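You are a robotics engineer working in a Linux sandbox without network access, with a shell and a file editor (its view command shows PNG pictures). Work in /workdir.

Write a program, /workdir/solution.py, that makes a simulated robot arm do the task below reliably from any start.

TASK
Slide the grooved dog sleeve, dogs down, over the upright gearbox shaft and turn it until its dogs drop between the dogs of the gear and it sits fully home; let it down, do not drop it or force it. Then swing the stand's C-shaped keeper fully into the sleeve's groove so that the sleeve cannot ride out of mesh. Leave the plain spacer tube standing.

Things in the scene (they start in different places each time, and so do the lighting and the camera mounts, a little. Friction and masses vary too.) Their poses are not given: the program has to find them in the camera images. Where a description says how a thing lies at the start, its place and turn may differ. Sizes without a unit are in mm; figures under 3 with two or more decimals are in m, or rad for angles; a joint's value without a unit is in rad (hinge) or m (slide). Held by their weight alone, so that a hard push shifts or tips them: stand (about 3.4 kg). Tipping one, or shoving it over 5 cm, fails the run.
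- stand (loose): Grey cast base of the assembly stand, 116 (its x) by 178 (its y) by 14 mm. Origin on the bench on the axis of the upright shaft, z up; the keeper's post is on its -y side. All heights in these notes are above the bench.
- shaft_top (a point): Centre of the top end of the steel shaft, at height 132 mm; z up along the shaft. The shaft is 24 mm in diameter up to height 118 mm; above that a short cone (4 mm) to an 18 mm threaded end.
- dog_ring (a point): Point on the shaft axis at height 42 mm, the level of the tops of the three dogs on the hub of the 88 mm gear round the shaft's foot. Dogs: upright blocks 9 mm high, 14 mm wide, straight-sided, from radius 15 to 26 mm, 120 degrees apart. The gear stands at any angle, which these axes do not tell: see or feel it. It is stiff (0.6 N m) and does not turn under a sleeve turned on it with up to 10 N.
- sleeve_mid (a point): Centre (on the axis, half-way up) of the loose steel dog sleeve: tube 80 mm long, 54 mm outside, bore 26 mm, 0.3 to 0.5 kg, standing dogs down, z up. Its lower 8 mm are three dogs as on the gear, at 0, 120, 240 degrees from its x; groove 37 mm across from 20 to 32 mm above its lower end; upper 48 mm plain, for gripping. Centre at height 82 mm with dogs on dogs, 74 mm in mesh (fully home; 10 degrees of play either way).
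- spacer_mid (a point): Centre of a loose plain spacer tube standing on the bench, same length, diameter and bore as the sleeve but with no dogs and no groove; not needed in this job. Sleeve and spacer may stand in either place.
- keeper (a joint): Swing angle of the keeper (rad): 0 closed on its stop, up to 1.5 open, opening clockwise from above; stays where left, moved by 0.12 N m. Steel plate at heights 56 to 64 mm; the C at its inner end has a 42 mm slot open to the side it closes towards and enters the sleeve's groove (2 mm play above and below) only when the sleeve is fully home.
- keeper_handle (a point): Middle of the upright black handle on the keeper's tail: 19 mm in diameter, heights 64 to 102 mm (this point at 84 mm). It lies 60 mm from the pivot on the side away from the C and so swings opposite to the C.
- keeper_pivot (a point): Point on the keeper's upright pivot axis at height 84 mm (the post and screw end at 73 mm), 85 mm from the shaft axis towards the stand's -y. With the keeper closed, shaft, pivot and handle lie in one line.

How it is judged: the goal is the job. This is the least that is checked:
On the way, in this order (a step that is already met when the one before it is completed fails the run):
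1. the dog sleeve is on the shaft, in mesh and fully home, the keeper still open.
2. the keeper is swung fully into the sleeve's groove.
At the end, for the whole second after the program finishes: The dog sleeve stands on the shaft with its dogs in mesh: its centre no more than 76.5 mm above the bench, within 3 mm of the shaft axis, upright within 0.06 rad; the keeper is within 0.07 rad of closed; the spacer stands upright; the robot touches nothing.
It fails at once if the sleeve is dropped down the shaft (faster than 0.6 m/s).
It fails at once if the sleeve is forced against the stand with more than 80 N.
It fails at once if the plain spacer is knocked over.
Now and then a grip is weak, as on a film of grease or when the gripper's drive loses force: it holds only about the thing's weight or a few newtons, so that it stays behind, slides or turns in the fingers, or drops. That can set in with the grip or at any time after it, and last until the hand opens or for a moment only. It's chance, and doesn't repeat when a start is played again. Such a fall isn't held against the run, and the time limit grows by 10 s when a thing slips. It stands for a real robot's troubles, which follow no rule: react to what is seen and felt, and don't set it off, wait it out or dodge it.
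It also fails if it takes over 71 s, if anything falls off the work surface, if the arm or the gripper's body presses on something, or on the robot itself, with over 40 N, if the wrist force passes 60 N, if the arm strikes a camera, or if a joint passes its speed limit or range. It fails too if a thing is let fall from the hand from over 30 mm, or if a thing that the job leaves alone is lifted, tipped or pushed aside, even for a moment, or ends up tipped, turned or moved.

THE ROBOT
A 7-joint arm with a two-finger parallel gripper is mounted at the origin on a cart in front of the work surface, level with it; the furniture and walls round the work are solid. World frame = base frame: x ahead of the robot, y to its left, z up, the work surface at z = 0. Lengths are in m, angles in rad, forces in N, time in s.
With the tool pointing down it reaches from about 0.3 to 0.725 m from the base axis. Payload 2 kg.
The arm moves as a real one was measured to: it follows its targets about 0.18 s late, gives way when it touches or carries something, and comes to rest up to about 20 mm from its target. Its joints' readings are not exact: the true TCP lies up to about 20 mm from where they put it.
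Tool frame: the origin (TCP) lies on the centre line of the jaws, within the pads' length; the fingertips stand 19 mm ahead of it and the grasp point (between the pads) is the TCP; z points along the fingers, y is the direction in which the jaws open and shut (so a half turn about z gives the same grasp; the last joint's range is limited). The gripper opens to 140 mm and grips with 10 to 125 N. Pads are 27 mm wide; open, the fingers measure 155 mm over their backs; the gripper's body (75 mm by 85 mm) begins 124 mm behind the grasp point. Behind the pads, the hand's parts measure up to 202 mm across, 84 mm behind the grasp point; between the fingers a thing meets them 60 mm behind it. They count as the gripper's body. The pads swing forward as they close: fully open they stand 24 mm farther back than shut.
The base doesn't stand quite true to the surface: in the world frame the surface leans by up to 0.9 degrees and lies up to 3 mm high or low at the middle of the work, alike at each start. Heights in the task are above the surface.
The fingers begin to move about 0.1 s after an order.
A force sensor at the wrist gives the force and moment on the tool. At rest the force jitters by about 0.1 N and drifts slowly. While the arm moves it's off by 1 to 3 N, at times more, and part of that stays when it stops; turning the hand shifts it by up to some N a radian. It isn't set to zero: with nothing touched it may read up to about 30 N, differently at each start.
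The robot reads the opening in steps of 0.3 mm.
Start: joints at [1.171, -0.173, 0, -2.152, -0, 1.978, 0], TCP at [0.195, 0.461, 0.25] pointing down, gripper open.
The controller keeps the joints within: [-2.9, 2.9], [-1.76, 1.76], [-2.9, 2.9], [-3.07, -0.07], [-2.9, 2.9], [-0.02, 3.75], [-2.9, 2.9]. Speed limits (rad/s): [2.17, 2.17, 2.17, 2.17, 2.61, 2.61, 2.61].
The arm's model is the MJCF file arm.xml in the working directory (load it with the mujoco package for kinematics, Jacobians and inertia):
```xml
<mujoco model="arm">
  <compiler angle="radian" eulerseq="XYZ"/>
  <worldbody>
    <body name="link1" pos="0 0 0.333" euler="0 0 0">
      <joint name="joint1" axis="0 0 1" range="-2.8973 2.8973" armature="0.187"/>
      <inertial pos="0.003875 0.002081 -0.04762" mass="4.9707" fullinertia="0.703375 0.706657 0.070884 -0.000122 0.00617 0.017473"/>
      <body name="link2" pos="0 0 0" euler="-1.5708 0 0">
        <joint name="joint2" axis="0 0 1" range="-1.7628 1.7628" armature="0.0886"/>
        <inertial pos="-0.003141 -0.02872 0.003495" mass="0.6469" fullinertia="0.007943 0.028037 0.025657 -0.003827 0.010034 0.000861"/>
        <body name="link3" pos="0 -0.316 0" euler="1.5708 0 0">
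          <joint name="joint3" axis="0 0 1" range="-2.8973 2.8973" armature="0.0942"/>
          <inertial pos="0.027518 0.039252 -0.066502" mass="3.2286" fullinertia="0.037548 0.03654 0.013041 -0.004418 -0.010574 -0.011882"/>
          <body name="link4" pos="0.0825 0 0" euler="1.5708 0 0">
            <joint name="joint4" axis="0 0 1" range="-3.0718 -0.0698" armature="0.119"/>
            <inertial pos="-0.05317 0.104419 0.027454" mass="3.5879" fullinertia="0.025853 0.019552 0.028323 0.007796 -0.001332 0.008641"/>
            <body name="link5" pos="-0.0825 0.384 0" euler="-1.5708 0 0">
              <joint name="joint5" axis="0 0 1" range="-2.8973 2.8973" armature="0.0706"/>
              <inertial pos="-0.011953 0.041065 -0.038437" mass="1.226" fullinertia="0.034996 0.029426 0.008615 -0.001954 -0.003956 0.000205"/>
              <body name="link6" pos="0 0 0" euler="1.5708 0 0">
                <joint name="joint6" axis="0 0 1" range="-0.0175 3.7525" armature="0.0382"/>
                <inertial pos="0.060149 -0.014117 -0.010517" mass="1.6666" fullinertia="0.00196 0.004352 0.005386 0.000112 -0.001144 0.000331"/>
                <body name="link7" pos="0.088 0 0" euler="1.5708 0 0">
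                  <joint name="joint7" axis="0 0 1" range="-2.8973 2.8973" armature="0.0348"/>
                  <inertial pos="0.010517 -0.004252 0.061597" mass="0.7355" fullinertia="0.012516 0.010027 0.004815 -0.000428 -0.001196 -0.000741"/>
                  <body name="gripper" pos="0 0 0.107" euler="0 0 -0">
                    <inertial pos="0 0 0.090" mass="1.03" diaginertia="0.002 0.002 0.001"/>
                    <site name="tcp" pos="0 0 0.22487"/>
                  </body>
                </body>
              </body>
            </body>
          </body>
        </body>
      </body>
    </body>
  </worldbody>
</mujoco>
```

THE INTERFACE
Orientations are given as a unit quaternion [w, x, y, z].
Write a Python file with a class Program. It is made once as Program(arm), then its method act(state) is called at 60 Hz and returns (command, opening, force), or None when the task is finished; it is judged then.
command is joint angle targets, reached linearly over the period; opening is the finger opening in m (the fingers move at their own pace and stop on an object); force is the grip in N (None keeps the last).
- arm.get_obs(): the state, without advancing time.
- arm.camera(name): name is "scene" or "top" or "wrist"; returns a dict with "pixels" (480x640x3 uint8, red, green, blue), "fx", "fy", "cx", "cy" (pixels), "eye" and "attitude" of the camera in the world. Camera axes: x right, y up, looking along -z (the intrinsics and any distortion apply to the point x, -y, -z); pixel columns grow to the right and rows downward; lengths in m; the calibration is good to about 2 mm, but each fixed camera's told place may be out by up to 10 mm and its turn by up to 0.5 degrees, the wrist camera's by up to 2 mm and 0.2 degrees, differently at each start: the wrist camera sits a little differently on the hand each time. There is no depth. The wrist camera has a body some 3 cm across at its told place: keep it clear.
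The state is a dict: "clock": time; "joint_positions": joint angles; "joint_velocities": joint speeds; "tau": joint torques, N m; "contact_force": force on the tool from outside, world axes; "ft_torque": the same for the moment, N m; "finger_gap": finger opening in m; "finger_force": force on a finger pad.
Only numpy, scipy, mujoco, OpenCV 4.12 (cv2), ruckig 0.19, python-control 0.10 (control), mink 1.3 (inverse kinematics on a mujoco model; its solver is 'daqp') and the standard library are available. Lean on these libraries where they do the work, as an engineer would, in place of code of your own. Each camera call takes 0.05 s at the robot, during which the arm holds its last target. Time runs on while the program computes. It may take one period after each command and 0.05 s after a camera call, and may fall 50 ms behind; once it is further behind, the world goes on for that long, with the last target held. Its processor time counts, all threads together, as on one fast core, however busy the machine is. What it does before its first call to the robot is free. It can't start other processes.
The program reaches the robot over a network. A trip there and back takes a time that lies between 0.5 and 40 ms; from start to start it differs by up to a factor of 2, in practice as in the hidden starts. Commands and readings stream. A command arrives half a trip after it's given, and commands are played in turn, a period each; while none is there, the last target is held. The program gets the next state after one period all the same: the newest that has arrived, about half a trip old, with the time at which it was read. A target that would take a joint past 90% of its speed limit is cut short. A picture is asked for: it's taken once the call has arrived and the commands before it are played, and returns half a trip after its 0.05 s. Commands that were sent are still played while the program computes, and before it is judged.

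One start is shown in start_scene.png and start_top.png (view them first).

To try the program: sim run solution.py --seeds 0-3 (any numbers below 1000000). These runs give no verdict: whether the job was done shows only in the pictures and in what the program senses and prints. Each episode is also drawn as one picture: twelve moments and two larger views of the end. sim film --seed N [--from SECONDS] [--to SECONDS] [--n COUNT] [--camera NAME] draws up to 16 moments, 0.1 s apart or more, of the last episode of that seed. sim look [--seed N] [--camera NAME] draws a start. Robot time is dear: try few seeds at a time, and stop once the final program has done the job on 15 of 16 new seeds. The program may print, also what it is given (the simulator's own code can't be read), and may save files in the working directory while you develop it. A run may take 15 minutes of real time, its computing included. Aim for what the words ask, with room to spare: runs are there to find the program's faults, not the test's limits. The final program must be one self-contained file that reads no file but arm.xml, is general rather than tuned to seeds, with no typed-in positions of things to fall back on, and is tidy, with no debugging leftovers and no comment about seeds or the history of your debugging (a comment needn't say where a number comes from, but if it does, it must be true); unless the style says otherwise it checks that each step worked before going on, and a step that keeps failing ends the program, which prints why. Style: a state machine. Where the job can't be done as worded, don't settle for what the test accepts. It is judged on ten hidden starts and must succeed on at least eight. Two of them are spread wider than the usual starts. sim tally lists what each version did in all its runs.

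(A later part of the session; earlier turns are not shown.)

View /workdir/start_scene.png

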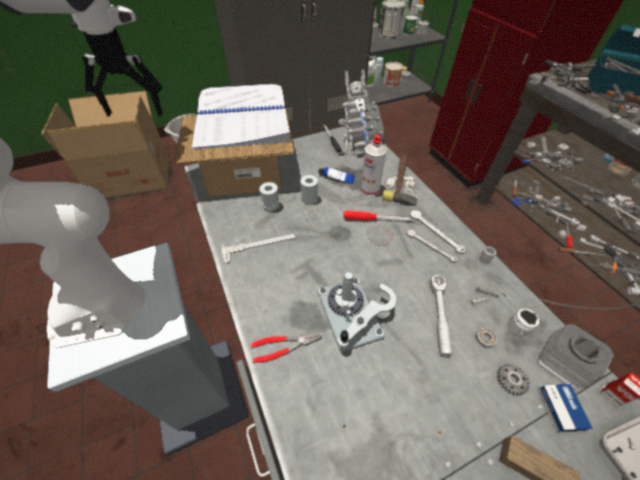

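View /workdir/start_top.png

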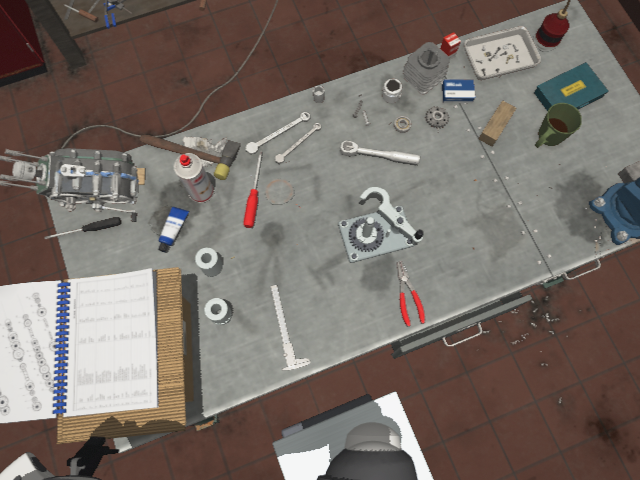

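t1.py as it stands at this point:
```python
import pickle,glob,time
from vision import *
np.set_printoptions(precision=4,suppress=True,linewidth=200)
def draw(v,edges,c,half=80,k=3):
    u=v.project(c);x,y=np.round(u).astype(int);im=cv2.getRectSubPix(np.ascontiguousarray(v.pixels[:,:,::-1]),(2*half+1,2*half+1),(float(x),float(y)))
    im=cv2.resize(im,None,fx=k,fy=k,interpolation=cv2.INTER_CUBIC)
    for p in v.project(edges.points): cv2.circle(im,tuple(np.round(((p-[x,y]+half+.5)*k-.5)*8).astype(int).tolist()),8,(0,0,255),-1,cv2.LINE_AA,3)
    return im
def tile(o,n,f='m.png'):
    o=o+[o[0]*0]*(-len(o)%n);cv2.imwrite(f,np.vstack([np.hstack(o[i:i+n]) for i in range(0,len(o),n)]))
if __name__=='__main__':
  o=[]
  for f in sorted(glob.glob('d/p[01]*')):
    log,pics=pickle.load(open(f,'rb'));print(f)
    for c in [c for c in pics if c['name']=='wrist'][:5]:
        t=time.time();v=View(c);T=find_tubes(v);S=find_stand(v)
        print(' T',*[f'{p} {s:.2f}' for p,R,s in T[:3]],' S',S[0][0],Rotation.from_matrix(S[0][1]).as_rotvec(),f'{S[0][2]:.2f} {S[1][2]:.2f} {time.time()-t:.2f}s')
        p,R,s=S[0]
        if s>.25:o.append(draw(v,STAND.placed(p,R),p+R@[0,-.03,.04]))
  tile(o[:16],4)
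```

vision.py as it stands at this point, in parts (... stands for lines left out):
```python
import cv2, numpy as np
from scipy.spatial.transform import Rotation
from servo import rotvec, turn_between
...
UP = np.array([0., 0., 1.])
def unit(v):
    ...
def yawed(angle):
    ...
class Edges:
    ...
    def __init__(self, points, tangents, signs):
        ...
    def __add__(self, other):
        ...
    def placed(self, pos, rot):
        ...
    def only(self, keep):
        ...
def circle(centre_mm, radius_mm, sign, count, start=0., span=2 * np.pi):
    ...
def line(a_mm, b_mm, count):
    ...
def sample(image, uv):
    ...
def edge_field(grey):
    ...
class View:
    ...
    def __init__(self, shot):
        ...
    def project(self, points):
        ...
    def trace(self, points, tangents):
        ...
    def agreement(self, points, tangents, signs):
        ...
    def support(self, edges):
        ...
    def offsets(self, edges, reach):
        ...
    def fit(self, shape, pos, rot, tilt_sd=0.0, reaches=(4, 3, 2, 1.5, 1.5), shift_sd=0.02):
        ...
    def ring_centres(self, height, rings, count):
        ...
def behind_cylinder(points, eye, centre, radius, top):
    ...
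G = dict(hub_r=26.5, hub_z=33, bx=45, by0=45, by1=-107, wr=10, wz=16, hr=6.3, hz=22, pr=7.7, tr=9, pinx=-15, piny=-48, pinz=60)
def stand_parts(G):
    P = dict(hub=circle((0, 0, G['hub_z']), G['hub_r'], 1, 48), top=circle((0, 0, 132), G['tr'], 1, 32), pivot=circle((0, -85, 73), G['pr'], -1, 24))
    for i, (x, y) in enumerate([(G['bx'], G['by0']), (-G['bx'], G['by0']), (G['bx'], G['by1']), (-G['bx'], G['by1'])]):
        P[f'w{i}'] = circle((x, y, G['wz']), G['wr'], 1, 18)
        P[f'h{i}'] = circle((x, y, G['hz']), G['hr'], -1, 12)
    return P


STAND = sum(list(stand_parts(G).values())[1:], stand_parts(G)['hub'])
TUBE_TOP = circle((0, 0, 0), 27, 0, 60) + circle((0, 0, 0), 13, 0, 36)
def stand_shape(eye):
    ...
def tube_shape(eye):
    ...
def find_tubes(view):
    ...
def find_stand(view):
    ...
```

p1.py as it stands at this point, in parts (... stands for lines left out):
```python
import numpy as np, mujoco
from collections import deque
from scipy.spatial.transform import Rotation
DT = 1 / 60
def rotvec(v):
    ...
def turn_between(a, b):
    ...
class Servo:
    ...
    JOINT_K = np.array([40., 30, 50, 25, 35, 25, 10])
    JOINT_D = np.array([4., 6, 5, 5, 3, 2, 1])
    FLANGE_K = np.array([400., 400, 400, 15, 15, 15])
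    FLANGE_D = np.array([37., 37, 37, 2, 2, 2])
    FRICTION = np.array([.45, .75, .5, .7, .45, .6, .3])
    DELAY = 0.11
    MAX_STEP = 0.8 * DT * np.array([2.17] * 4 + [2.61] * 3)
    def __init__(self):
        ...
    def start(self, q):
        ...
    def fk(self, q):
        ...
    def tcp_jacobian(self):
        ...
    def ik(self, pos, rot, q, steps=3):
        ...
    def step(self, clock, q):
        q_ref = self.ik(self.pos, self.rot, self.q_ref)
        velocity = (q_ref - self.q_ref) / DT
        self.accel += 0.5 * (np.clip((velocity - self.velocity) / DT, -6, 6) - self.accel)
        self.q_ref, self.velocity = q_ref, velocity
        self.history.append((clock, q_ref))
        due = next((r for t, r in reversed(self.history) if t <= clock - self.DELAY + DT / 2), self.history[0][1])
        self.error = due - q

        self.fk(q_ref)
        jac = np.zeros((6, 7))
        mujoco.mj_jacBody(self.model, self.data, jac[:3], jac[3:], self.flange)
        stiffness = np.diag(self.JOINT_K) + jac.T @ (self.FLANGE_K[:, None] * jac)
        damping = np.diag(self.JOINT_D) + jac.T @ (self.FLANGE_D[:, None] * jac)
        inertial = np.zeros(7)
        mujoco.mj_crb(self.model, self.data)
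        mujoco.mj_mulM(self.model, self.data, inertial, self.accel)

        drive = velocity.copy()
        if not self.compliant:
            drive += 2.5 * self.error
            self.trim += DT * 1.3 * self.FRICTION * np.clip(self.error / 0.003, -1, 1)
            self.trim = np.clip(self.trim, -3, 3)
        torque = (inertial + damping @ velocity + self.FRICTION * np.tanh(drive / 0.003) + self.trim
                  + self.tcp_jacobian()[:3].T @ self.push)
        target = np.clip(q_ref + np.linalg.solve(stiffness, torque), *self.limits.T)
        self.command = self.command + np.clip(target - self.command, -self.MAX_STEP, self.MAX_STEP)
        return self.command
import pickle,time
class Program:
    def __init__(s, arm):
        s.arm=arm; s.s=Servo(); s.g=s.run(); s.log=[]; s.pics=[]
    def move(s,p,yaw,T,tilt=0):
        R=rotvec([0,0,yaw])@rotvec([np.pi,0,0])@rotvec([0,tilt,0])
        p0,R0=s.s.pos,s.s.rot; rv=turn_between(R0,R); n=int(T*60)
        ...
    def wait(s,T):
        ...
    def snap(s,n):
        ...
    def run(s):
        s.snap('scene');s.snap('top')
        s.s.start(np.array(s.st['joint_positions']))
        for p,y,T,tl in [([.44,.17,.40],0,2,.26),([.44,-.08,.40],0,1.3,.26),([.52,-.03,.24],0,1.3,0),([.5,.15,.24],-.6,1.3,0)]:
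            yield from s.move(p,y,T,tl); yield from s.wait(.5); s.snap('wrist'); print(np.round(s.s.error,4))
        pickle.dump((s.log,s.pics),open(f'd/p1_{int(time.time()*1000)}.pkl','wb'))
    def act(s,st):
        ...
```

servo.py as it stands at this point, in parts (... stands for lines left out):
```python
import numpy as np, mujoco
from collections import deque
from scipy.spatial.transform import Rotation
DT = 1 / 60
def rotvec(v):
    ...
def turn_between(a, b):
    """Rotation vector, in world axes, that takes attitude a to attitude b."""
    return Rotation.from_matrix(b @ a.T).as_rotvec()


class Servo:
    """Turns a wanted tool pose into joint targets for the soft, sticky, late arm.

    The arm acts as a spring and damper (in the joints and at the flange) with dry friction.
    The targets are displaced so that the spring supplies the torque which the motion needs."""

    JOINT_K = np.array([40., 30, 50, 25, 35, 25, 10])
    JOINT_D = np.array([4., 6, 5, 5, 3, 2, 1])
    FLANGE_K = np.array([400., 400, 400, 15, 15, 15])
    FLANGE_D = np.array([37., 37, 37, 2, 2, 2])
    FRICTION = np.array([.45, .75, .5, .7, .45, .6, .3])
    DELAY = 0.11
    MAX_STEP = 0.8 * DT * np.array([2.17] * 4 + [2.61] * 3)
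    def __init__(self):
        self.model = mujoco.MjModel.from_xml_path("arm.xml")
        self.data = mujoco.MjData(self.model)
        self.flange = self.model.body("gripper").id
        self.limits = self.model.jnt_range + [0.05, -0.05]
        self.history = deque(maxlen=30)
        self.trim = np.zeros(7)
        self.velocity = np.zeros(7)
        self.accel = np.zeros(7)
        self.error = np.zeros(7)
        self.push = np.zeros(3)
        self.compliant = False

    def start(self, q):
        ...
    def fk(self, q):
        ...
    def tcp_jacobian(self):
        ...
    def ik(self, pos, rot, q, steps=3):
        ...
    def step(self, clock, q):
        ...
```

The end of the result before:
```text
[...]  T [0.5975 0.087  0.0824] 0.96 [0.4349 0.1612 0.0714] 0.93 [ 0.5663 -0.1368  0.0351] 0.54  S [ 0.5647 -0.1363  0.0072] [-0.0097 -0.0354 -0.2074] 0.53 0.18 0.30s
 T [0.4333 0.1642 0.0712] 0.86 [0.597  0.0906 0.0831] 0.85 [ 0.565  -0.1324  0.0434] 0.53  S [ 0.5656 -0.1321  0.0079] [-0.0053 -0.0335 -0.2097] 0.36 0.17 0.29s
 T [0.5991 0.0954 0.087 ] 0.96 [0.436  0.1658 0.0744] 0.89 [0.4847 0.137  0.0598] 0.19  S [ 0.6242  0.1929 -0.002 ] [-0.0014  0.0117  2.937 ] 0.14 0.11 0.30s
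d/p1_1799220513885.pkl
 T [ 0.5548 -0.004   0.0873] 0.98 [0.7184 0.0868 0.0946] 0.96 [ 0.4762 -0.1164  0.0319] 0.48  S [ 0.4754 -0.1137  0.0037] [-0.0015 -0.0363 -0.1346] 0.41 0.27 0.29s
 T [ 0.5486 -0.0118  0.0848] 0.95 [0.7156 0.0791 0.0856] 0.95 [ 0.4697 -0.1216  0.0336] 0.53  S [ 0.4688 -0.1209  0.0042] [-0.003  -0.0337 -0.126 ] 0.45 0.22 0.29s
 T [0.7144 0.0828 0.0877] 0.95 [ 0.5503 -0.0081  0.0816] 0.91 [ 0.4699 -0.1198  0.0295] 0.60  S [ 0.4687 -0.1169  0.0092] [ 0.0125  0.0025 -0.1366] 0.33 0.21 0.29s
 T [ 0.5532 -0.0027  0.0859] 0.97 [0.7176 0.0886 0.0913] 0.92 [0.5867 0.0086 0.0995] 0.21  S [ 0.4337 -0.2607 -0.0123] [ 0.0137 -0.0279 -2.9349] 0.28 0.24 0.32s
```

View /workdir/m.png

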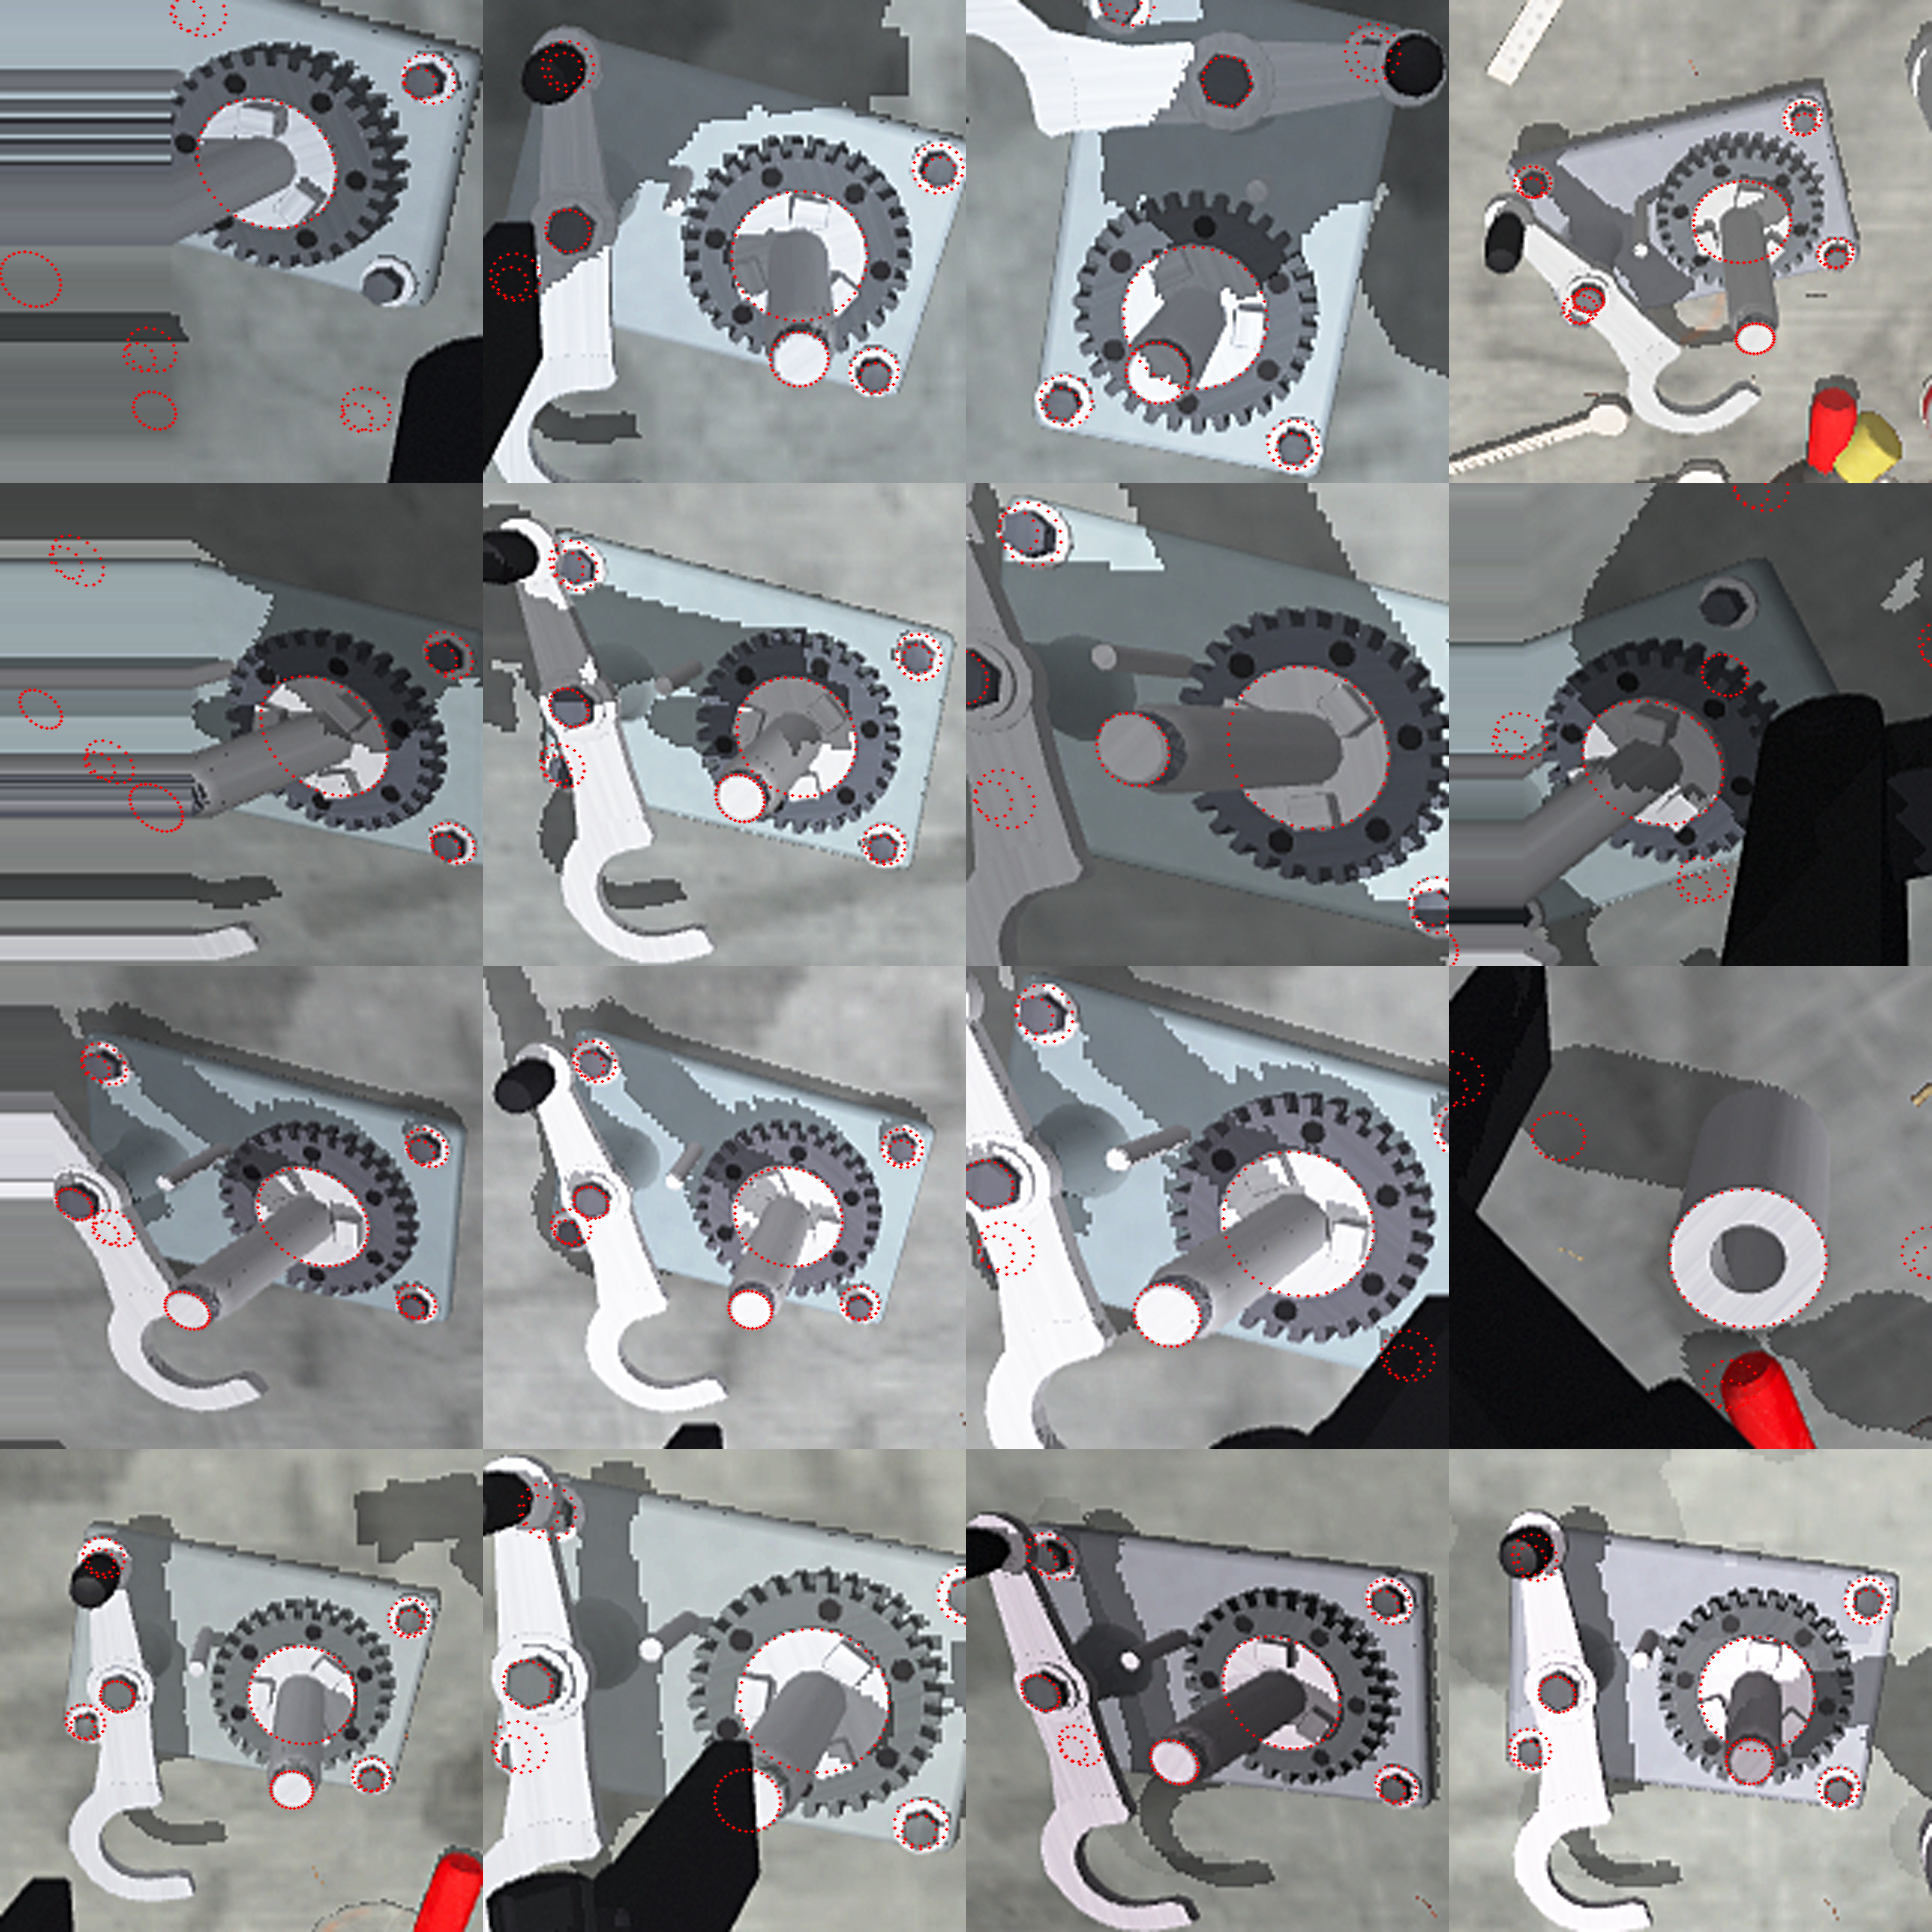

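```bash
cd /workdir; cat > t2.py <<'E'
from t1 import *
import vision
from scipy.optimize import least_squares
Vs=[]
for f in sorted(glob.glob('d/p[01]*')):
    log,pics=pickle.load(open(f,'rb'));W=[View(c) for c in pics if c['name']=='wrist'][:5]
    b=max((find_stand(v)[0] for v in W),key=lambda x:x[2])
    for v in W:
        p,R,s=v.fit(stand_shape,b[0],b[1],.02,reaches=(8,6,4,3,2,2))
        if s>.33 and sample(v.clear,v.project(STAND.placed(p,R).points)).mean()>.8: Vs.append([v,p,R])
print(len(Vs))
keys=['hub_r','hub_z','bx','by0','by1','wr','wz','hr','hz','pr','tr']
def mk(g):
    P=list(stand_parts(g).values());return sum(P[1:],P[0])
for it,reach in enumerate((3,2.5,2,2,1.5,1.5)):
    S=mk(G);obs=[]
    for v,p,R in Vs:
        uv,n,off,w=v.offsets(S.placed(p,R),reach);w*=~behind_cylinder(S.points,R.T@(v.eye-p),(0,0),.013,.125);obs.append((uv+off[:,None]*n,n,w))
    def res(x):
        g=dict(G);g.update(zip(keys,x));S=mk(g);o=[]
        for i,((v,p,R),(q,n,w)) in enumerate(zip(Vs,obs)):
            y=x[len(keys)+6*i:][:6]/1000;o.append(((v.project(S.placed(p+y[:3],rotvec(y[3:])@R).points)-q)*n).sum(1)*np.sqrt(w))
        return np.concatenate(o)
    r=least_squares(res,np.r_[[G[k] for k in keys],np.zeros(6*len(Vs))],loss='cauchy',f_scale=.4,max_nfev=12)
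    G.update(zip(keys,r.x))
    for i,V in enumerate(Vs):
        y=r.x[len(keys)+6*i:][:6]/1000;V[1]=V[1]+y[:3];V[2]=rotvec(y[3:])@V[2]
    print({k:round(float(G[k]),2) for k in keys},np.median(np.abs(r.fun)))
S=mk(G)
for v,p,R in Vs: print(p,R[:,2],v.support(S.placed(p,R)))
o=[]
for v,p,R in Vs:
  if v.eye[2]<.5 and len(o)<6:
    for z in (28,64):
        xs=np.arange(-110,110,.5);g=np.stack([*np.meshgrid(xs,-xs-40),np.full((440,440),z)],-1)/1000
        im=sample(v.pixels,v.project(p+g@R.T))[:,:,::-1].copy();o.append(cv2.resize(im,None,fx=1.4,fy=1.4))
tile(o,3)
pickle.dump([(v,p,R) for v,p,R in Vs],open('d/vs.pk','wb'))
E
python3 t2.py
```

View /workdir/m.png

```text
13
{'hub_r': 26.71, 'hub_z': 35.94, 'bx': 46.04, 'by0': 45.99, 'by1': -104.32, 'wr': 10.73, 'wz': 20.55, 'hr': 7.36, 'hz': 23.07, 'pr': 8.78, 'tr': 8.68} 0.2227336329034842
{'hub_r': 26.77, 'hub_z': 35.83, 'bx': 46.1, 'by0': 46.07, 'by1': -104.18, 'wr': 10.8, 'wz': 20.53, 'hr': 7.55, 'hz': 22.62, 'pr': 8.91, 'tr': 8.71} 0.20353064800477716
{'hub_r': 26.77, 'hub_z': 35.83, 'bx': 46.1, 'by0': 46.08, 'by1': -104.14, 'wr': 10.8, 'wz': 20.57, 'hr': 7.54, 'hz': 22.51, 'pr': 8.91, 'tr': 8.71} 0.17959372598147688
{'hub_r': 26.78, 'hub_z': 35.85, 'bx': 46.11, 'by0': 46.09, 'by1': -104.15, 'wr': 10.8, 'wz': 20.61, 'hr': 7.53, 'hz': 22.48, 'pr': 8.92, 'tr': 8.72} 0.1783998199295278
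{'hub_r': 26.78, 'hub_z': 35.78, 'bx': 46.1, 'by0': 46.08, 'by1': -104.15, 'wr': 10.8, 'wz': 20.55, 'hr': 7.54, 'hz': 22.42, 'pr': 8.91, 'tr': 8.72} 0.1714959795643712
{'hub_r': 26.77, 'hub_z': 35.77, 'bx': 46.11, 'by0': 46.08, 'by1': -104.13, 'wr': 10.81, 'wz': 20.57, 'hr': 7.53, 'hz': 22.44, 'pr': 8.91, 'tr': 8.72} 0.16932293297530046
[ 0.5284 -0.1748  0.0022] [-0.0198  0.0255  0.9995] 0.6750913239683002
[ 0.5293 -0.174   0.0016] [-0.0272  0.0275  0.9993] 0.723104321525694
[ 0.6747 -0.0592  0.0064] [-0.0103  0.0206  0.9997] 0.5615026039017587
[ 0.6761 -0.0548  0.0056] [-0.0112  0.0181  0.9998] 0.6329781531909644
[ 0.4469 -0.24    0.0018] [-0.024   0.0182  0.9995] 0.6710458594428689
[ 0.4489 -0.2367  0.0013] [-0.0323  0.0075  0.9994] 0.6855791524842199
[ 0.5587 -0.2038  0.0059] [-0.0235 -0.0104  0.9997] 0.591045450026805
[ 0.5521 -0.213   0.0049] [-0.0176  0.014   0.9997] 0.7153880567688624
[ 0.5541 -0.2096  0.0037] [-0.0243  0.0059  0.9997] 0.6846918505238911
[ 0.5647 -0.1371  0.0034] [-0.0197  0.0198  0.9996] 0.6557631709046926
[ 0.5664 -0.1332  0.002 ] [-0.027   0.0171  0.9995] 0.6382199462355734
[ 0.4692 -0.1221 -0.0008] [-0.0256  0.0197  0.9995] 0.6294572911018629
[ 0.4705 -0.1191 -0.0014] [-0.0314  0.0155  0.9994] 0.6817310301226122
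```

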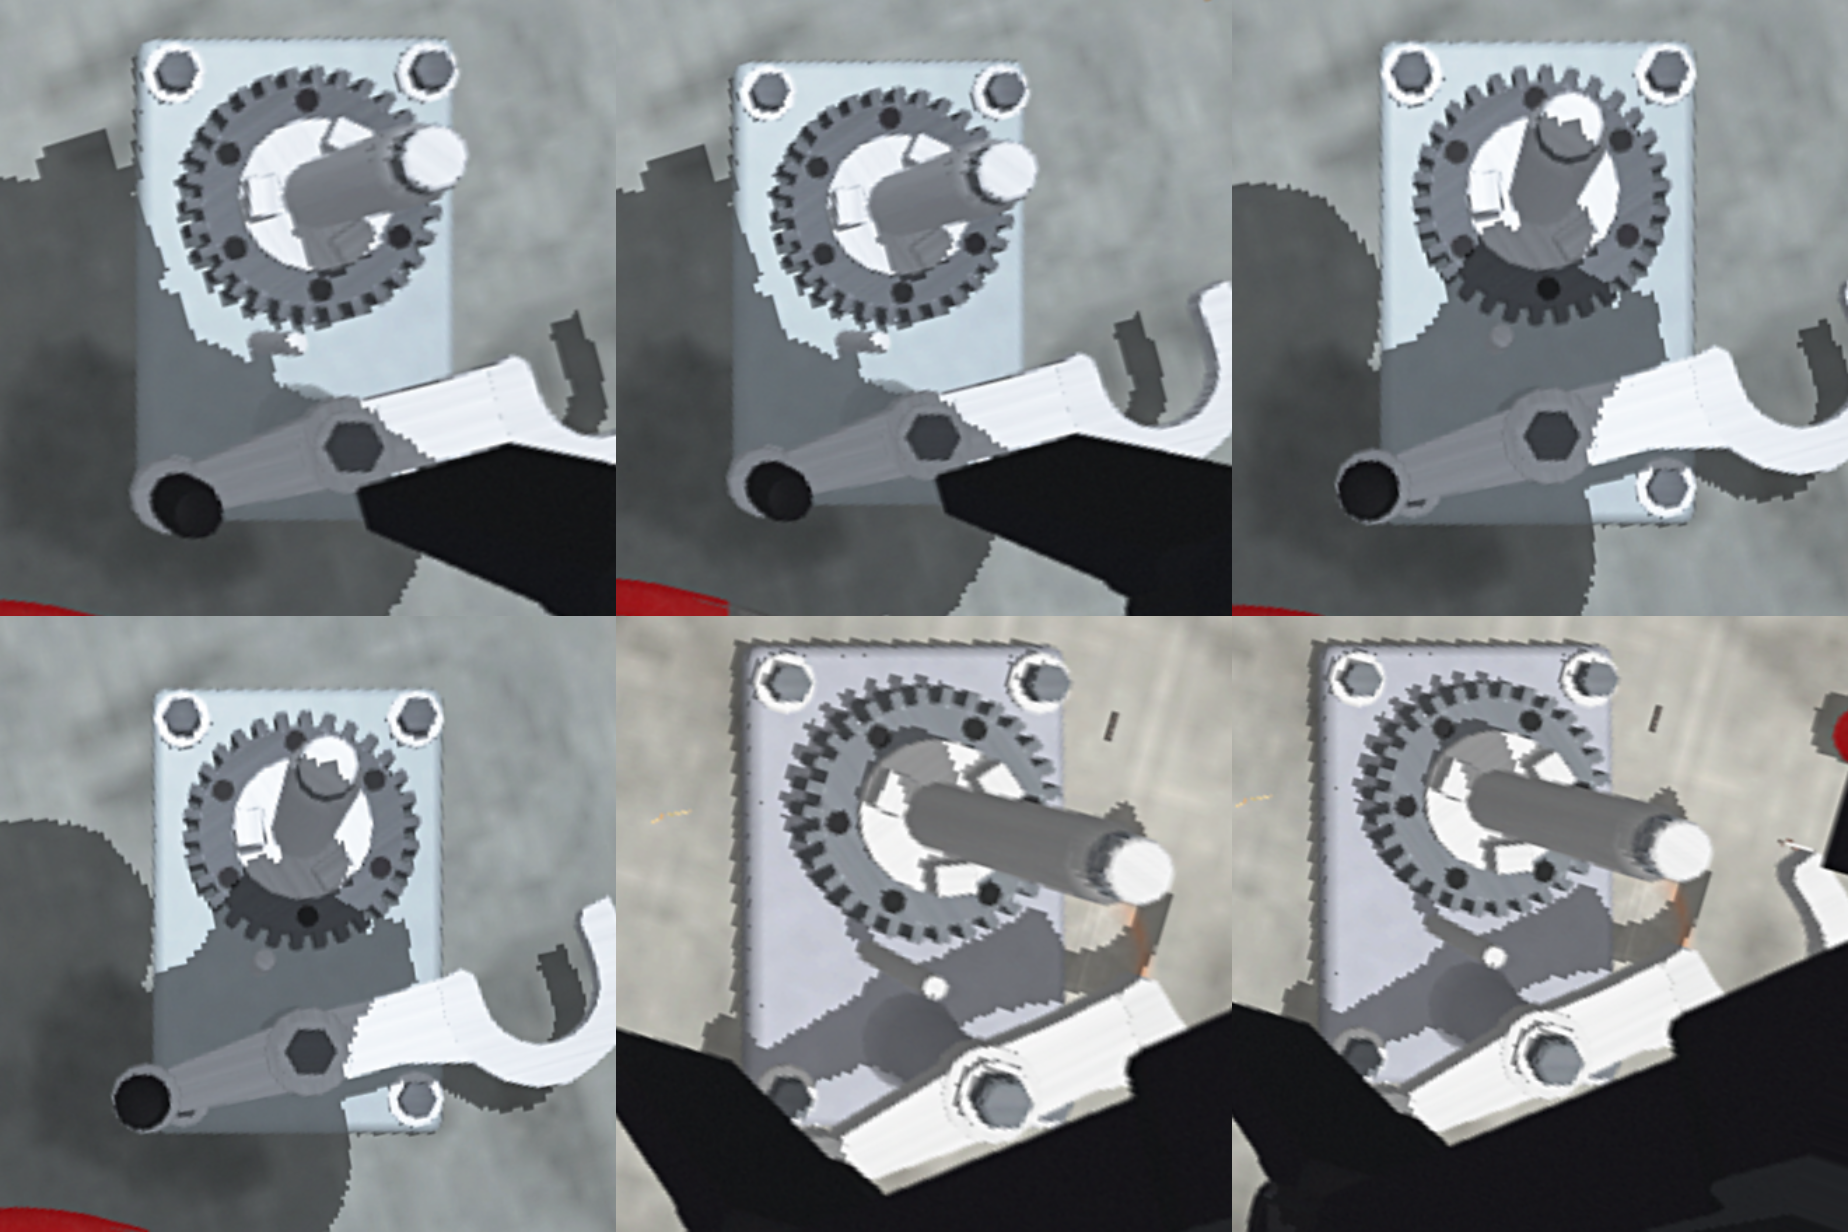

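```bash
cd /workdir; sed -i "s/^G = .*/G = dict(hub_r=26.8, hub_z=33, bx=46, by0=46, by1=-104, wr=10.8, wz=17, hr=7.5, hz=20, pr=8.9, tr=8.8, pz=71,py=-85)/; s/circle((0, -85, 73)/circle((0, G['py'], G['pz'])/" vision.py; sed -i "s/'hub_z',/'pz',/" t2.py; python3 t2.py; python3 t1.py | cut -c95-
```

```text
15
{'hub_r': 26.74, 'pz': 69.58, 'bx': 46.07, 'by0': 46.08, 'by1': -104.18, 'wr': 10.77, 'wz': 16.86, 'hr': 7.58, 'hz': 18.98, 'pr': 8.96, 'tr': 8.62} 0.19791651329008414
{'hub_r': 26.74, 'pz': 69.5, 'bx': 46.08, 'by0': 46.1, 'by1': -104.23, 'wr': 10.77, 'wz': 16.9, 'hr': 7.59, 'hz': 18.95, 'pr': 9.01, 'tr': 8.62} 0.1856795309246953
{'hub_r': 26.75, 'pz': 69.52, 'bx': 46.08, 'by0': 46.1, 'by1': -104.21, 'wr': 10.78, 'wz': 16.94, 'hr': 7.59, 'hz': 19.01, 'pr': 8.99, 'tr': 8.62} 0.17384906533206723
{'hub_r': 26.74, 'pz': 69.5, 'bx': 46.08, 'by0': 46.1, 'by1': -104.18, 'wr': 10.78, 'wz': 16.95, 'hr': 7.59, 'hz': 19.01, 'pr': 9.0, 'tr': 8.62} 0.17239220476369843
{'hub_r': 26.75, 'pz': 69.54, 'bx': 46.07, 'by0': 46.09, 'by1': -104.18, 'wr': 10.78, 'wz': 16.97, 'hr': 7.59, 'hz': 19.03, 'pr': 9.0, 'tr': 8.62} 0.16076404294442037
{'hub_r': 26.75, 'pz': 69.54, 'bx': 46.08, 'by0': 46.1, 'by1': -104.19, 'wr': 10.78, 'wz': 16.99, 'hr': 7.59, 'hz': 19.04, 'pr': 8.99, 'tr': 8.62} 0.16211429747377348
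[ 0.529  -0.1748  0.0047] [-0.0321  0.0262  0.9991] 0.6686514328453177
[ 0.5294 -0.1738  0.0048] [-0.0321  0.022   0.9992] 0.7209027274526774
[ 0.6758 -0.059   0.0091] [-0.0348  0.0188  0.9992] 0.5681184936860192
[ 0.6771 -0.0548  0.008 ] [-0.0328  0.0188  0.9993] 0.6466876756323773
[ 0.447  -0.2402  0.0047] [-0.0317  0.026   0.9992] 0.6682370305886075
[ 0.4489 -0.2377  0.0029] [-0.0332  0.0218  0.9992] 0.6922523723058263
[ 0.56   -0.2058  0.0069] [-0.0364  0.0099  0.9993] 0.61258649375872
[ 0.5526 -0.2133  0.0077] [-0.0306  0.0206  0.9993] 0.7188953984268677
[ 0.5545 -0.2104  0.006 ] [-0.0334  0.0206  0.9992] 0.7035778855230173
[ 0.5722 -0.1292  0.0081] [-0.0393  0.01    0.9992] 0.5995453656256263
[ 0.5656 -0.1371  0.0052] [-0.0333  0.0215  0.9992] 0.653546093327488
[ 0.5666 -0.1333  0.005 ] [-0.0358  0.0222  0.9991] 0.6507516028488491
[ 0.4761 -0.1147  0.0023] [-0.0383  0.0064  0.9992] 0.6456141536028769
[ 0.4695 -0.1221  0.0019] [-0.0345  0.0206  0.9992] 0.6271012586104417
[ 0.4705 -0.1192  0.0017] [-0.0335  0.0208  0.9992] 0.6876491247668503

2913  0.2453 -0.0158] [-0.003  -0.0083 -3.0478] 0.15 0.13 0.33s
 0.5353 -0.1646  0.0114] [-0.0025 -0.0166 -0.2979] 0.55 0.27 0.29s
33  0.1932 0.0153] [ 0.0029 -0.0074 -0.2392] 0.23 0.20 0.29s
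6  S [ 0.5289 -0.1747  0.0042] [-0.0197 -0.0325 -0.2905] 0.69 0.12 0.29s
S [ 0.5292 -0.1739  0.0051] [-0.017  -0.0341 -0.2899] 0.76 0.34 0.29s

954 0.0033 0.0304] [-0.0026  0.0024  2.3178] 0.21 0.20 0.29s
 0.6757 -0.0589  0.0084] [-0.0204 -0.025   0.2652] 0.60 0.22 0.29s
0.4855 0.0099 0.0132] [-0.0064 -0.0298  1.8824] 0.19 0.16 0.29s
0.6081 0.0517 0.0182] [-0.0067 -0.0478 -2.2223] 0.25 0.22 0.29s

 0.4524 -0.2311  0.0047] [ 0.0084 -0.0006 -1.8499] 0.33 0.27 0.28s
 0.447  -0.2401  0.0043] [-0.02   -0.0329 -0.2523] 0.67 0.24 0.29s
 0.4488 -0.2376  0.0028] [-0.0161 -0.0333 -0.2461] 0.70 0.21 0.28s
 0.4517 -0.2312  0.0053] [-0.     -0.0139 -0.2555] 0.43 0.19 0.30s

 0.5598 -0.2058  0.0066] [-0.0029 -0.0332 -0.289 ] 0.61 0.25 0.30s
 0.5523 -0.2131  0.0076] [-0.0142 -0.0303 -0.2891] 0.74 0.23 0.29s
 0.5543 -0.2104  0.0059] [-0.015  -0.034  -0.2837] 0.71 0.21 0.29s
066 0.0212 0.0548] [ 0.0042 -0.0088 -1.5218] 0.37 0.22 0.30s

0.6031 0.0945 0.0558] [ 0.0131  0.0004 -2.9646] 0.24 0.22 0.29s
 0.5653 -0.137   0.0053] [-0.0164 -0.0329 -0.2146] 0.68 0.24 0.29s
 0.5664 -0.1332  0.0052] [-0.0173 -0.0333 -0.2116] 0.64 0.17 0.29s
081 0.0921 0.0316] [0.0143 0.0049 0.088 ] 0.14 0.14 0.28s

S [ 0.476  -0.1147  0.002 ] [-0.0022 -0.0354 -0.1342] 0.64 0.25 0.30s
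S [ 0.4692 -0.122   0.0021] [-0.0163 -0.032  -0.134 ] 0.64 0.21 0.32s
S [ 0.4704 -0.1192  0.0013] [-0.0178 -0.0334 -0.13  ] 0.69 0.20 0.37s
 0.5597 -0.0137  0.0304] [-0.0106  0.0126  2.1592] 0.30 0.25 0.38s
```

```bash
cd /workdir; sed -i "s/^G = .*/G = dict(hub_r=26.75, hub_z=33, bx=46, by0=46, by1=-104.1, wr=10.8, wz=17, hr=7.6, hz=19, pr=9, tr=8.65, pz=69.5,py=-85)/" vision.py
sed -i 's/FRICTION = .*/FRICTION = np.array([.68, .8, .7, .72, .8, .68, .3])/; s/DELAY = 0.11/DELAY = 0.12/; s/self.trim = np.zeros(7)/self.trim = np.array([0, -1.5, 0, .9, .17, .18, -.03])/' servo.py
python3 - <<'E'
s=open('p1.py').read()
s=open('servo.py').read()+s[s.index('import pickle,time'):]
a=s.index('        for p,y,T,tl in');b=s.index('        pickle.dump')
s=s[:a]+'''        c=np.array([.529,-.174,0.04])
        yield from s.move([.44,0,.36],0,1.8,.2)
        for y,tl,dist,side in [(0,0,.2,0),(0,.35,.24,.05),(-.8,.3,.2,-.05),(-1.6,0,.18,0),(-1.6,-.3,.26,.06),(-.7,-.35,.22,0),(0.3,-.3,.2,-.08),(1.2,0,.19,.03),(1.9,.3,.24,0),(1.2,-.3,.3,-.1),(0.2,0,.3,-.2),(0,0,.3,.15)]:
            R=rotvec([0,0,y])@rotvec([np.pi,0,0])@rotvec([0,tl,0])
            yield from s.move(c-R@[-.01,side,dist],y,1.4,tl); yield from s.wait(.5); s.snap('wrist'); print(np.round(s.s.error,4))
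'''+s[b:].replace('p1_','p2_')
open('p2.py','w').write(s)
E
sim run p2.py --seeds 0
cat > t3.py <<'E'
from t1 import *
from servo import Servo
from scipy.optimize import least_squares
sv=Servo();O=[];FS=sorted(glob.glob('d/p[012]*'));nt=0
R0=rotvec([-.021,-.033,0])
for k,f in enumerate(FS):
    log,pics=pickle.load(open(f,'rb'));T=[]
    for c in [c for c in pics if c['name']=='wrist'][:5 if 'p0' in f else 99]:
        v=View(c);q=np.array(c['st']['joint_positions']);P,Q=sv.fk(q);mount=(Q.T@(v.eye-P),Q.T@v.rot)
        p,R,s=find_stand(v)[0]
        if s>.55:
            p,R,s=v.fit(stand_shape,p,R,.05);O.append((k,-1,q,mount,v.rot.T@(p+R@[0,0,.06]-v.eye),v.rot.T@R,p,R))
            if 'p2' in f:print(p,R[:,2],s)
        for p,R,s in find_tubes(v):
            if s>.85:
                p,R,s=v.fit(tube_shape,p,R0);j=next((j for j,t in T if np.linalg.norm(t-p)<.04),None)
                if j is None:j=nt;nt+=1;T.append((j,p))
                O.append((k,j,q,mount,v.rot.T@(p-v.eye),None,p,None))
n=len(FS)
def res(x,use=1):
    dq=x[:7]*use;tilt=rotvec([x[7],x[8],0]);o=[];S=x[10:10+3*n].reshape(n,3);M=x[10+3*n:10+9*n].reshape(n,6);T=x[10+9*n:].reshape(-1,2)
    for k,j,q,(mp,mR),pc,Rc,_,_ in O:
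        P,Q=sv.fk(q+dq);eye=P+Q@(mp+M[k,:3]);C=Q@rotvec(M[k,3:])@mR;p=eye+C@pc
        tgt=tilt@(np.r_[S[k,:2],.06] if j<0 else np.r_[T[j],.08])+[0,0,x[9]];e=p-tgt;ray=unit(p-eye);a=e@ray
        o+=[(e-a*ray)/.0005+ray*a/(.001 if j<0 else .003)]
        if j<0:o+=[turn_between(C@Rc,tilt@yawed(S[k,2]))/.003]
    return np.concatenate(o+[x[:7]/.03,M[:,:3].ravel()/.0012,M[:,3:].ravel()/.002])
x=np.zeros(10+9*n+2*nt)
for k,j,q,m,pc,Rc,p,R in O:
    if j<0:x[10+3*k:13+3*k]=p[0],p[1],np.arctan2(R[1,0],R[0,0])
    else:x[10+9*n+2*j:][:2]=p[:2]
for use in(0,1):
    r=least_squares(res,x,args=(use,),loss='soft_l1',x_scale=.01,max_nfev=30);print(r.x[:10],r.cost,np.sqrt(np.mean(r.fun**2)))
print(np.sqrt(np.diag(np.linalg.inv(r.jac.T@r.jac)))[:10]);print(r.x[10+3*n:10+9*n].reshape(n,6))
E
python3 t3.py
```

```text
seed 0: ran (26.88 s)
  peaks (forces smoothed over 0.04 s; joint_speed as a share of its limit): {'wrist_N': 3.04, 'joint_speed': 0.68}
  printed:
    [-0.001   0.0014 -0.0011  0.0011  0.0001  0.0011 -0.0004]
    [-0.0004 -0.0024 -0.0004 -0.0008 -0.0004 -0.0017  0.0012]
    [-0.0004  0.0012  0.0002 -0.0002  0.0017  0.0006  0.0003]
    [-0.0009 -0.0013  0.0002 -0.0016  0.0004  0.0014  0.0014]
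    [-0.0009 -0.0021  0.0002 -0.0016 -0.0001  0.001   0.0004]
    [ 0.0012  0.0006  0.0002 -0.0012  0.0001  0.001  -0.0006]
    [ 0.0014  0.0006  0.0002  0.0034 -0.     -0.0004 -0.0003]
    [ 0.0002  0.002   0.0002  0.0036 -0.0007  0.0016 -0.0014]
    [-0.0003 -0.0002  0.0002  0.0009 -0.0009  0.0002 -0.0004]
    [ 0.0006 -0.0018 -0.0001 -0.0023  0.0009  0.0022 -0.0004]
    [-0.0019  0.0024  0.0003  0.0034 -0.0002  0.0014  0.0012]
    [ 0.0039  0.0012 -0.0013  0.0009 -0.0002  0.0013  0.0016]
seed 0 drawn, picture: /workdir/pics/film_7_0.png
1 run
[ 0.5283 -0.1752  0.0044] [-0.0284  0.0262  0.9993] 0.7492921168652245
[ 0.5294 -0.1705  0.0058] [-0.0295  0.0241  0.9993] 0.6626436566298866
[ 0.5273 -0.1744  0.0038] [-0.025   0.026   0.9994] 0.7160970214176958
[ 0.5227 -0.178   0.0004] [-0.0165  0.029   0.9994] 0.8064879694716457
[ 0.5245 -0.1769  0.0008] [-0.0202  0.0293  0.9994] 0.7645971120495205
[ 0.5273 -0.1768  0.0029] [-0.0266  0.0277  0.9993] 0.6242488331930677
[ 0.5293 -0.1735  0.0047] [-0.0316  0.0214  0.9993] 0.8049333697897244
[ 0.5248 -0.1768  0.001 ] [-0.0239  0.024   0.9994] 0.7617305432036362
[ 0.5318 -0.1766  0.0051] [-0.03    0.0269  0.9992] 0.6489598112648587
[ 0.5234 -0.1804 -0.0007] [-0.0208  0.0316  0.9993] 0.783204338869237
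[ 0.5321 -0.1754  0.0075] [-0.0326  0.0254  0.9991] 0.7364080752798454
[ 0.      0.      0.      0.      0.      0.      0.     -0.0231 -0.0288 -0.0153] 487.46058835265677 3.0778708496757576
[-0.0008  0.0053  0.0073 -0.0053  0.0161 -0.0072  0.0029 -0.0057 -0.0162 -0.0111] 41.593807810614464 0.5335786059413737
[0.0298 0.003  0.0009 0.0018 0.0007 0.0012 0.0017 0.0011 0.002  0.0007]
[[ 0.0002  0.     -0.0005  0.0014 -0.001   0.0004]
 [ 0.0002 -0.0007 -0.0013  0.0008 -0.0016  0.0001]
 [-0.0009  0.0003 -0.0014  0.0004 -0.0003 -0.0007]
 [-0.0008  0.     -0.0017 -0.0015 -0.0002 -0.0003]
 [ 0.0002 -0.0008 -0.0022  0.0019 -0.0011  0.0001]
 [ 0.0015  0.0001 -0.0021 -0.0002  0.0006 -0.0008]
 [-0.0003  0.0002 -0.0001  0.0022  0.0002  0.0011]]
```

```bash
cd /workdir; cat > t4.py <<'E'
from t1 import *
F=sorted(glob.glob('d/p1*'))
log,pics=pickle.load(open(F[0],'rb'));V=[View(c) for c in pics[2:]]
def tri(obs):
    A=0;b=0
    for v,u in obs:
        r=unit(v.rot@np.r_[(np.array(u)/.75-v.centre)/v.focal,1]);P=np.eye(3)-np.outer(r,r);A=A+P;b=b+P@v.eye
    return np.linalg.solve(A,b)
print('flap',tri([(V[0],(277,219)),(V[1],(418,209))]));print('can',tri([(V[0],(221,337)),(V[1],(350,337))]))
print('book',tri([(V[0],(312,231)),(V[1],(455,218))]))
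o=[]
for f in F:
    log,pics=pickle.load(open(f,'rb'))
    for c in pics[2:4]:
        v=View(c)
        for p,R,s in sorted(find_tubes(v)[:2],key=lambda t:t[0][0]): o.append(draw(v,circle((0,0,0),1,0,3).placed(p,R),p-.04*UP,45,4))
tile(o,4)
E
python3 t4.py
```

View /workdir/m.png

```text
flap [0.6044 0.2079 0.1414]
can [0.8397 0.1059 0.2163]
book [0.6134 0.2659 0.1597]
```

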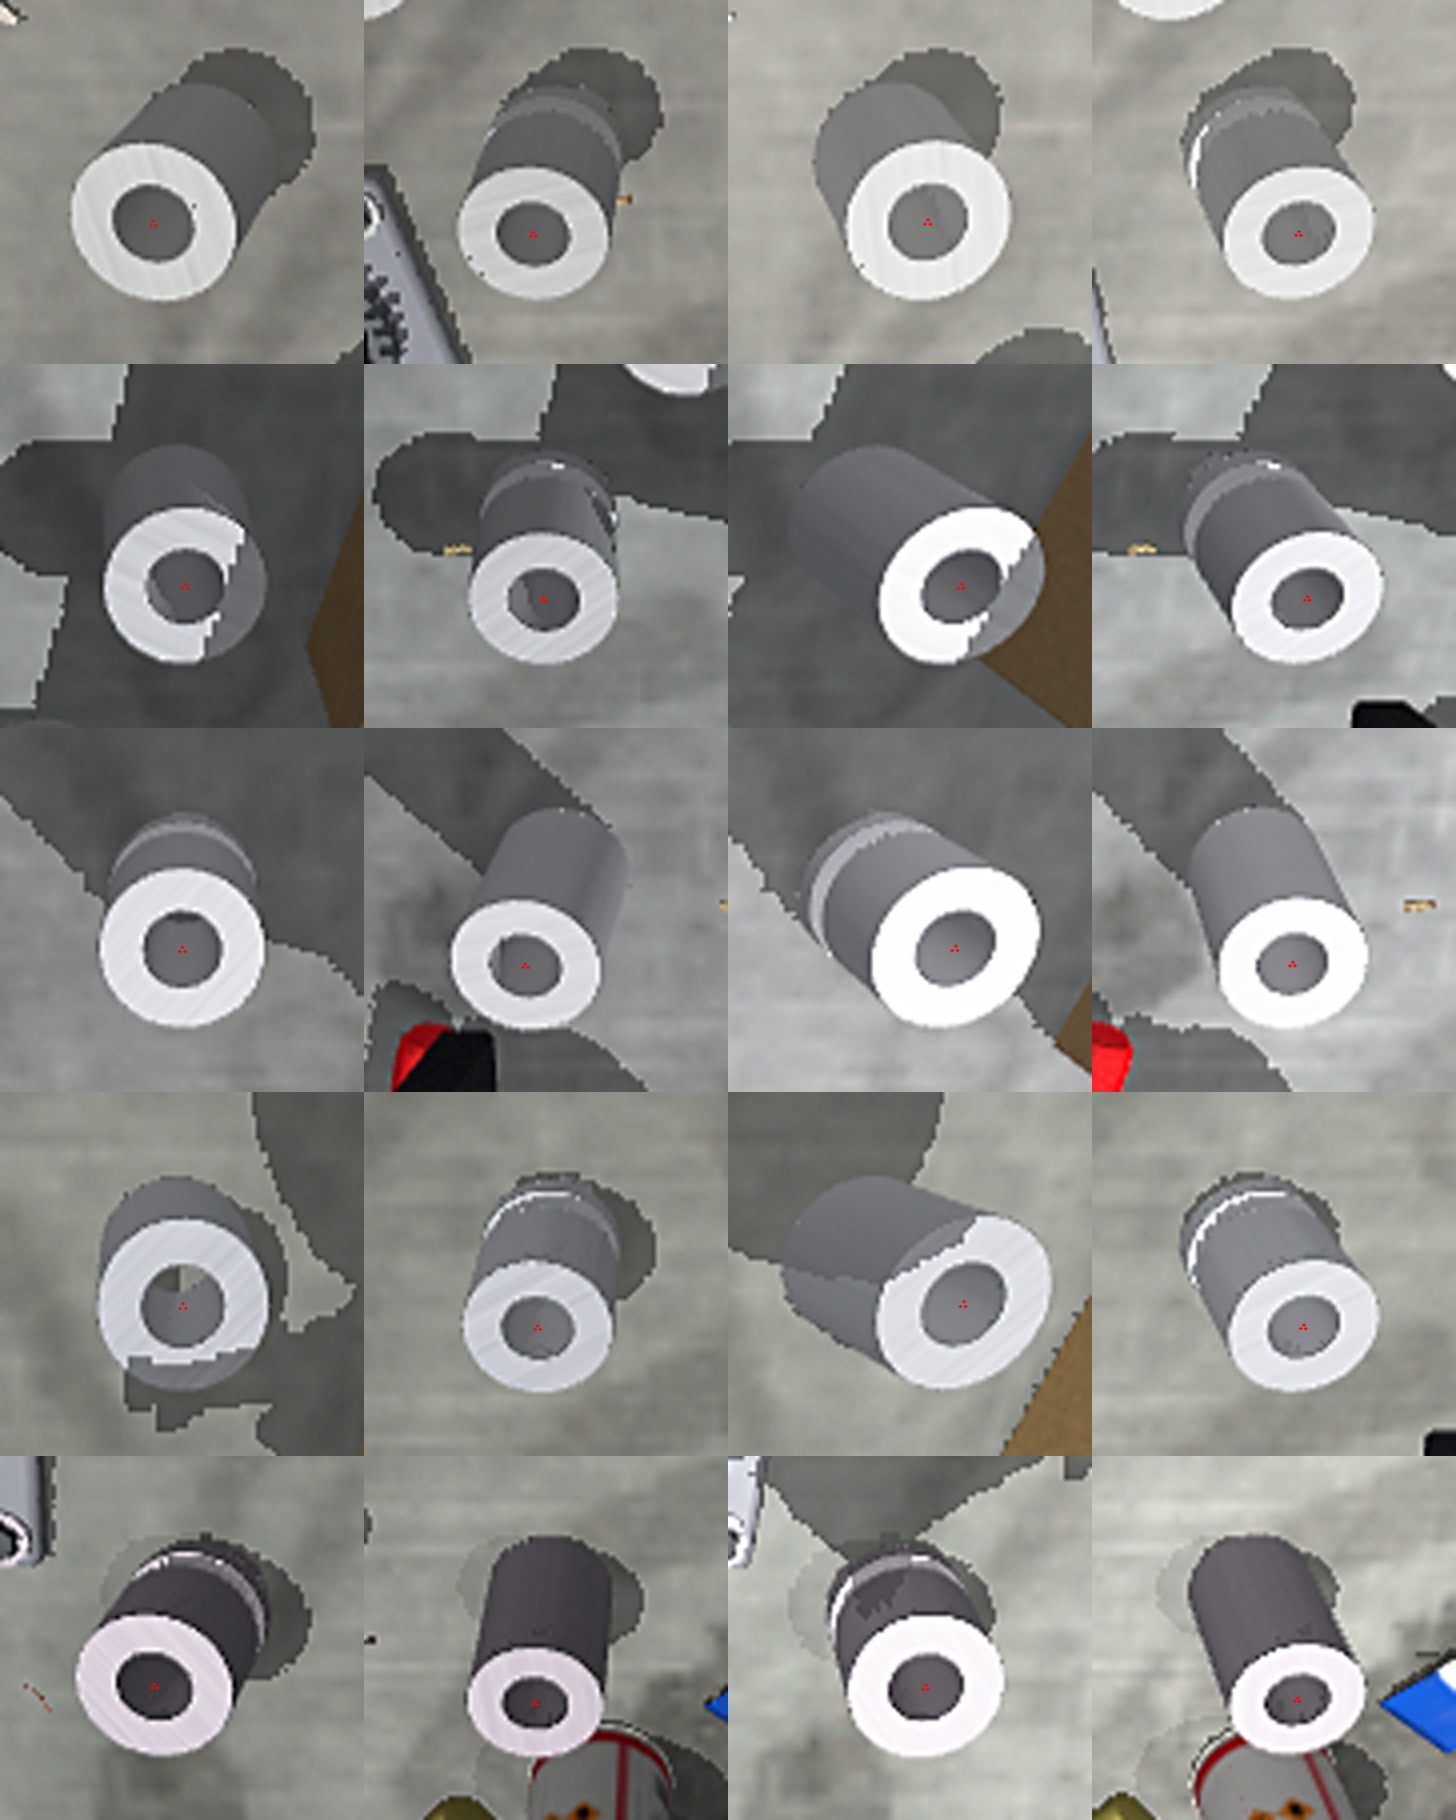

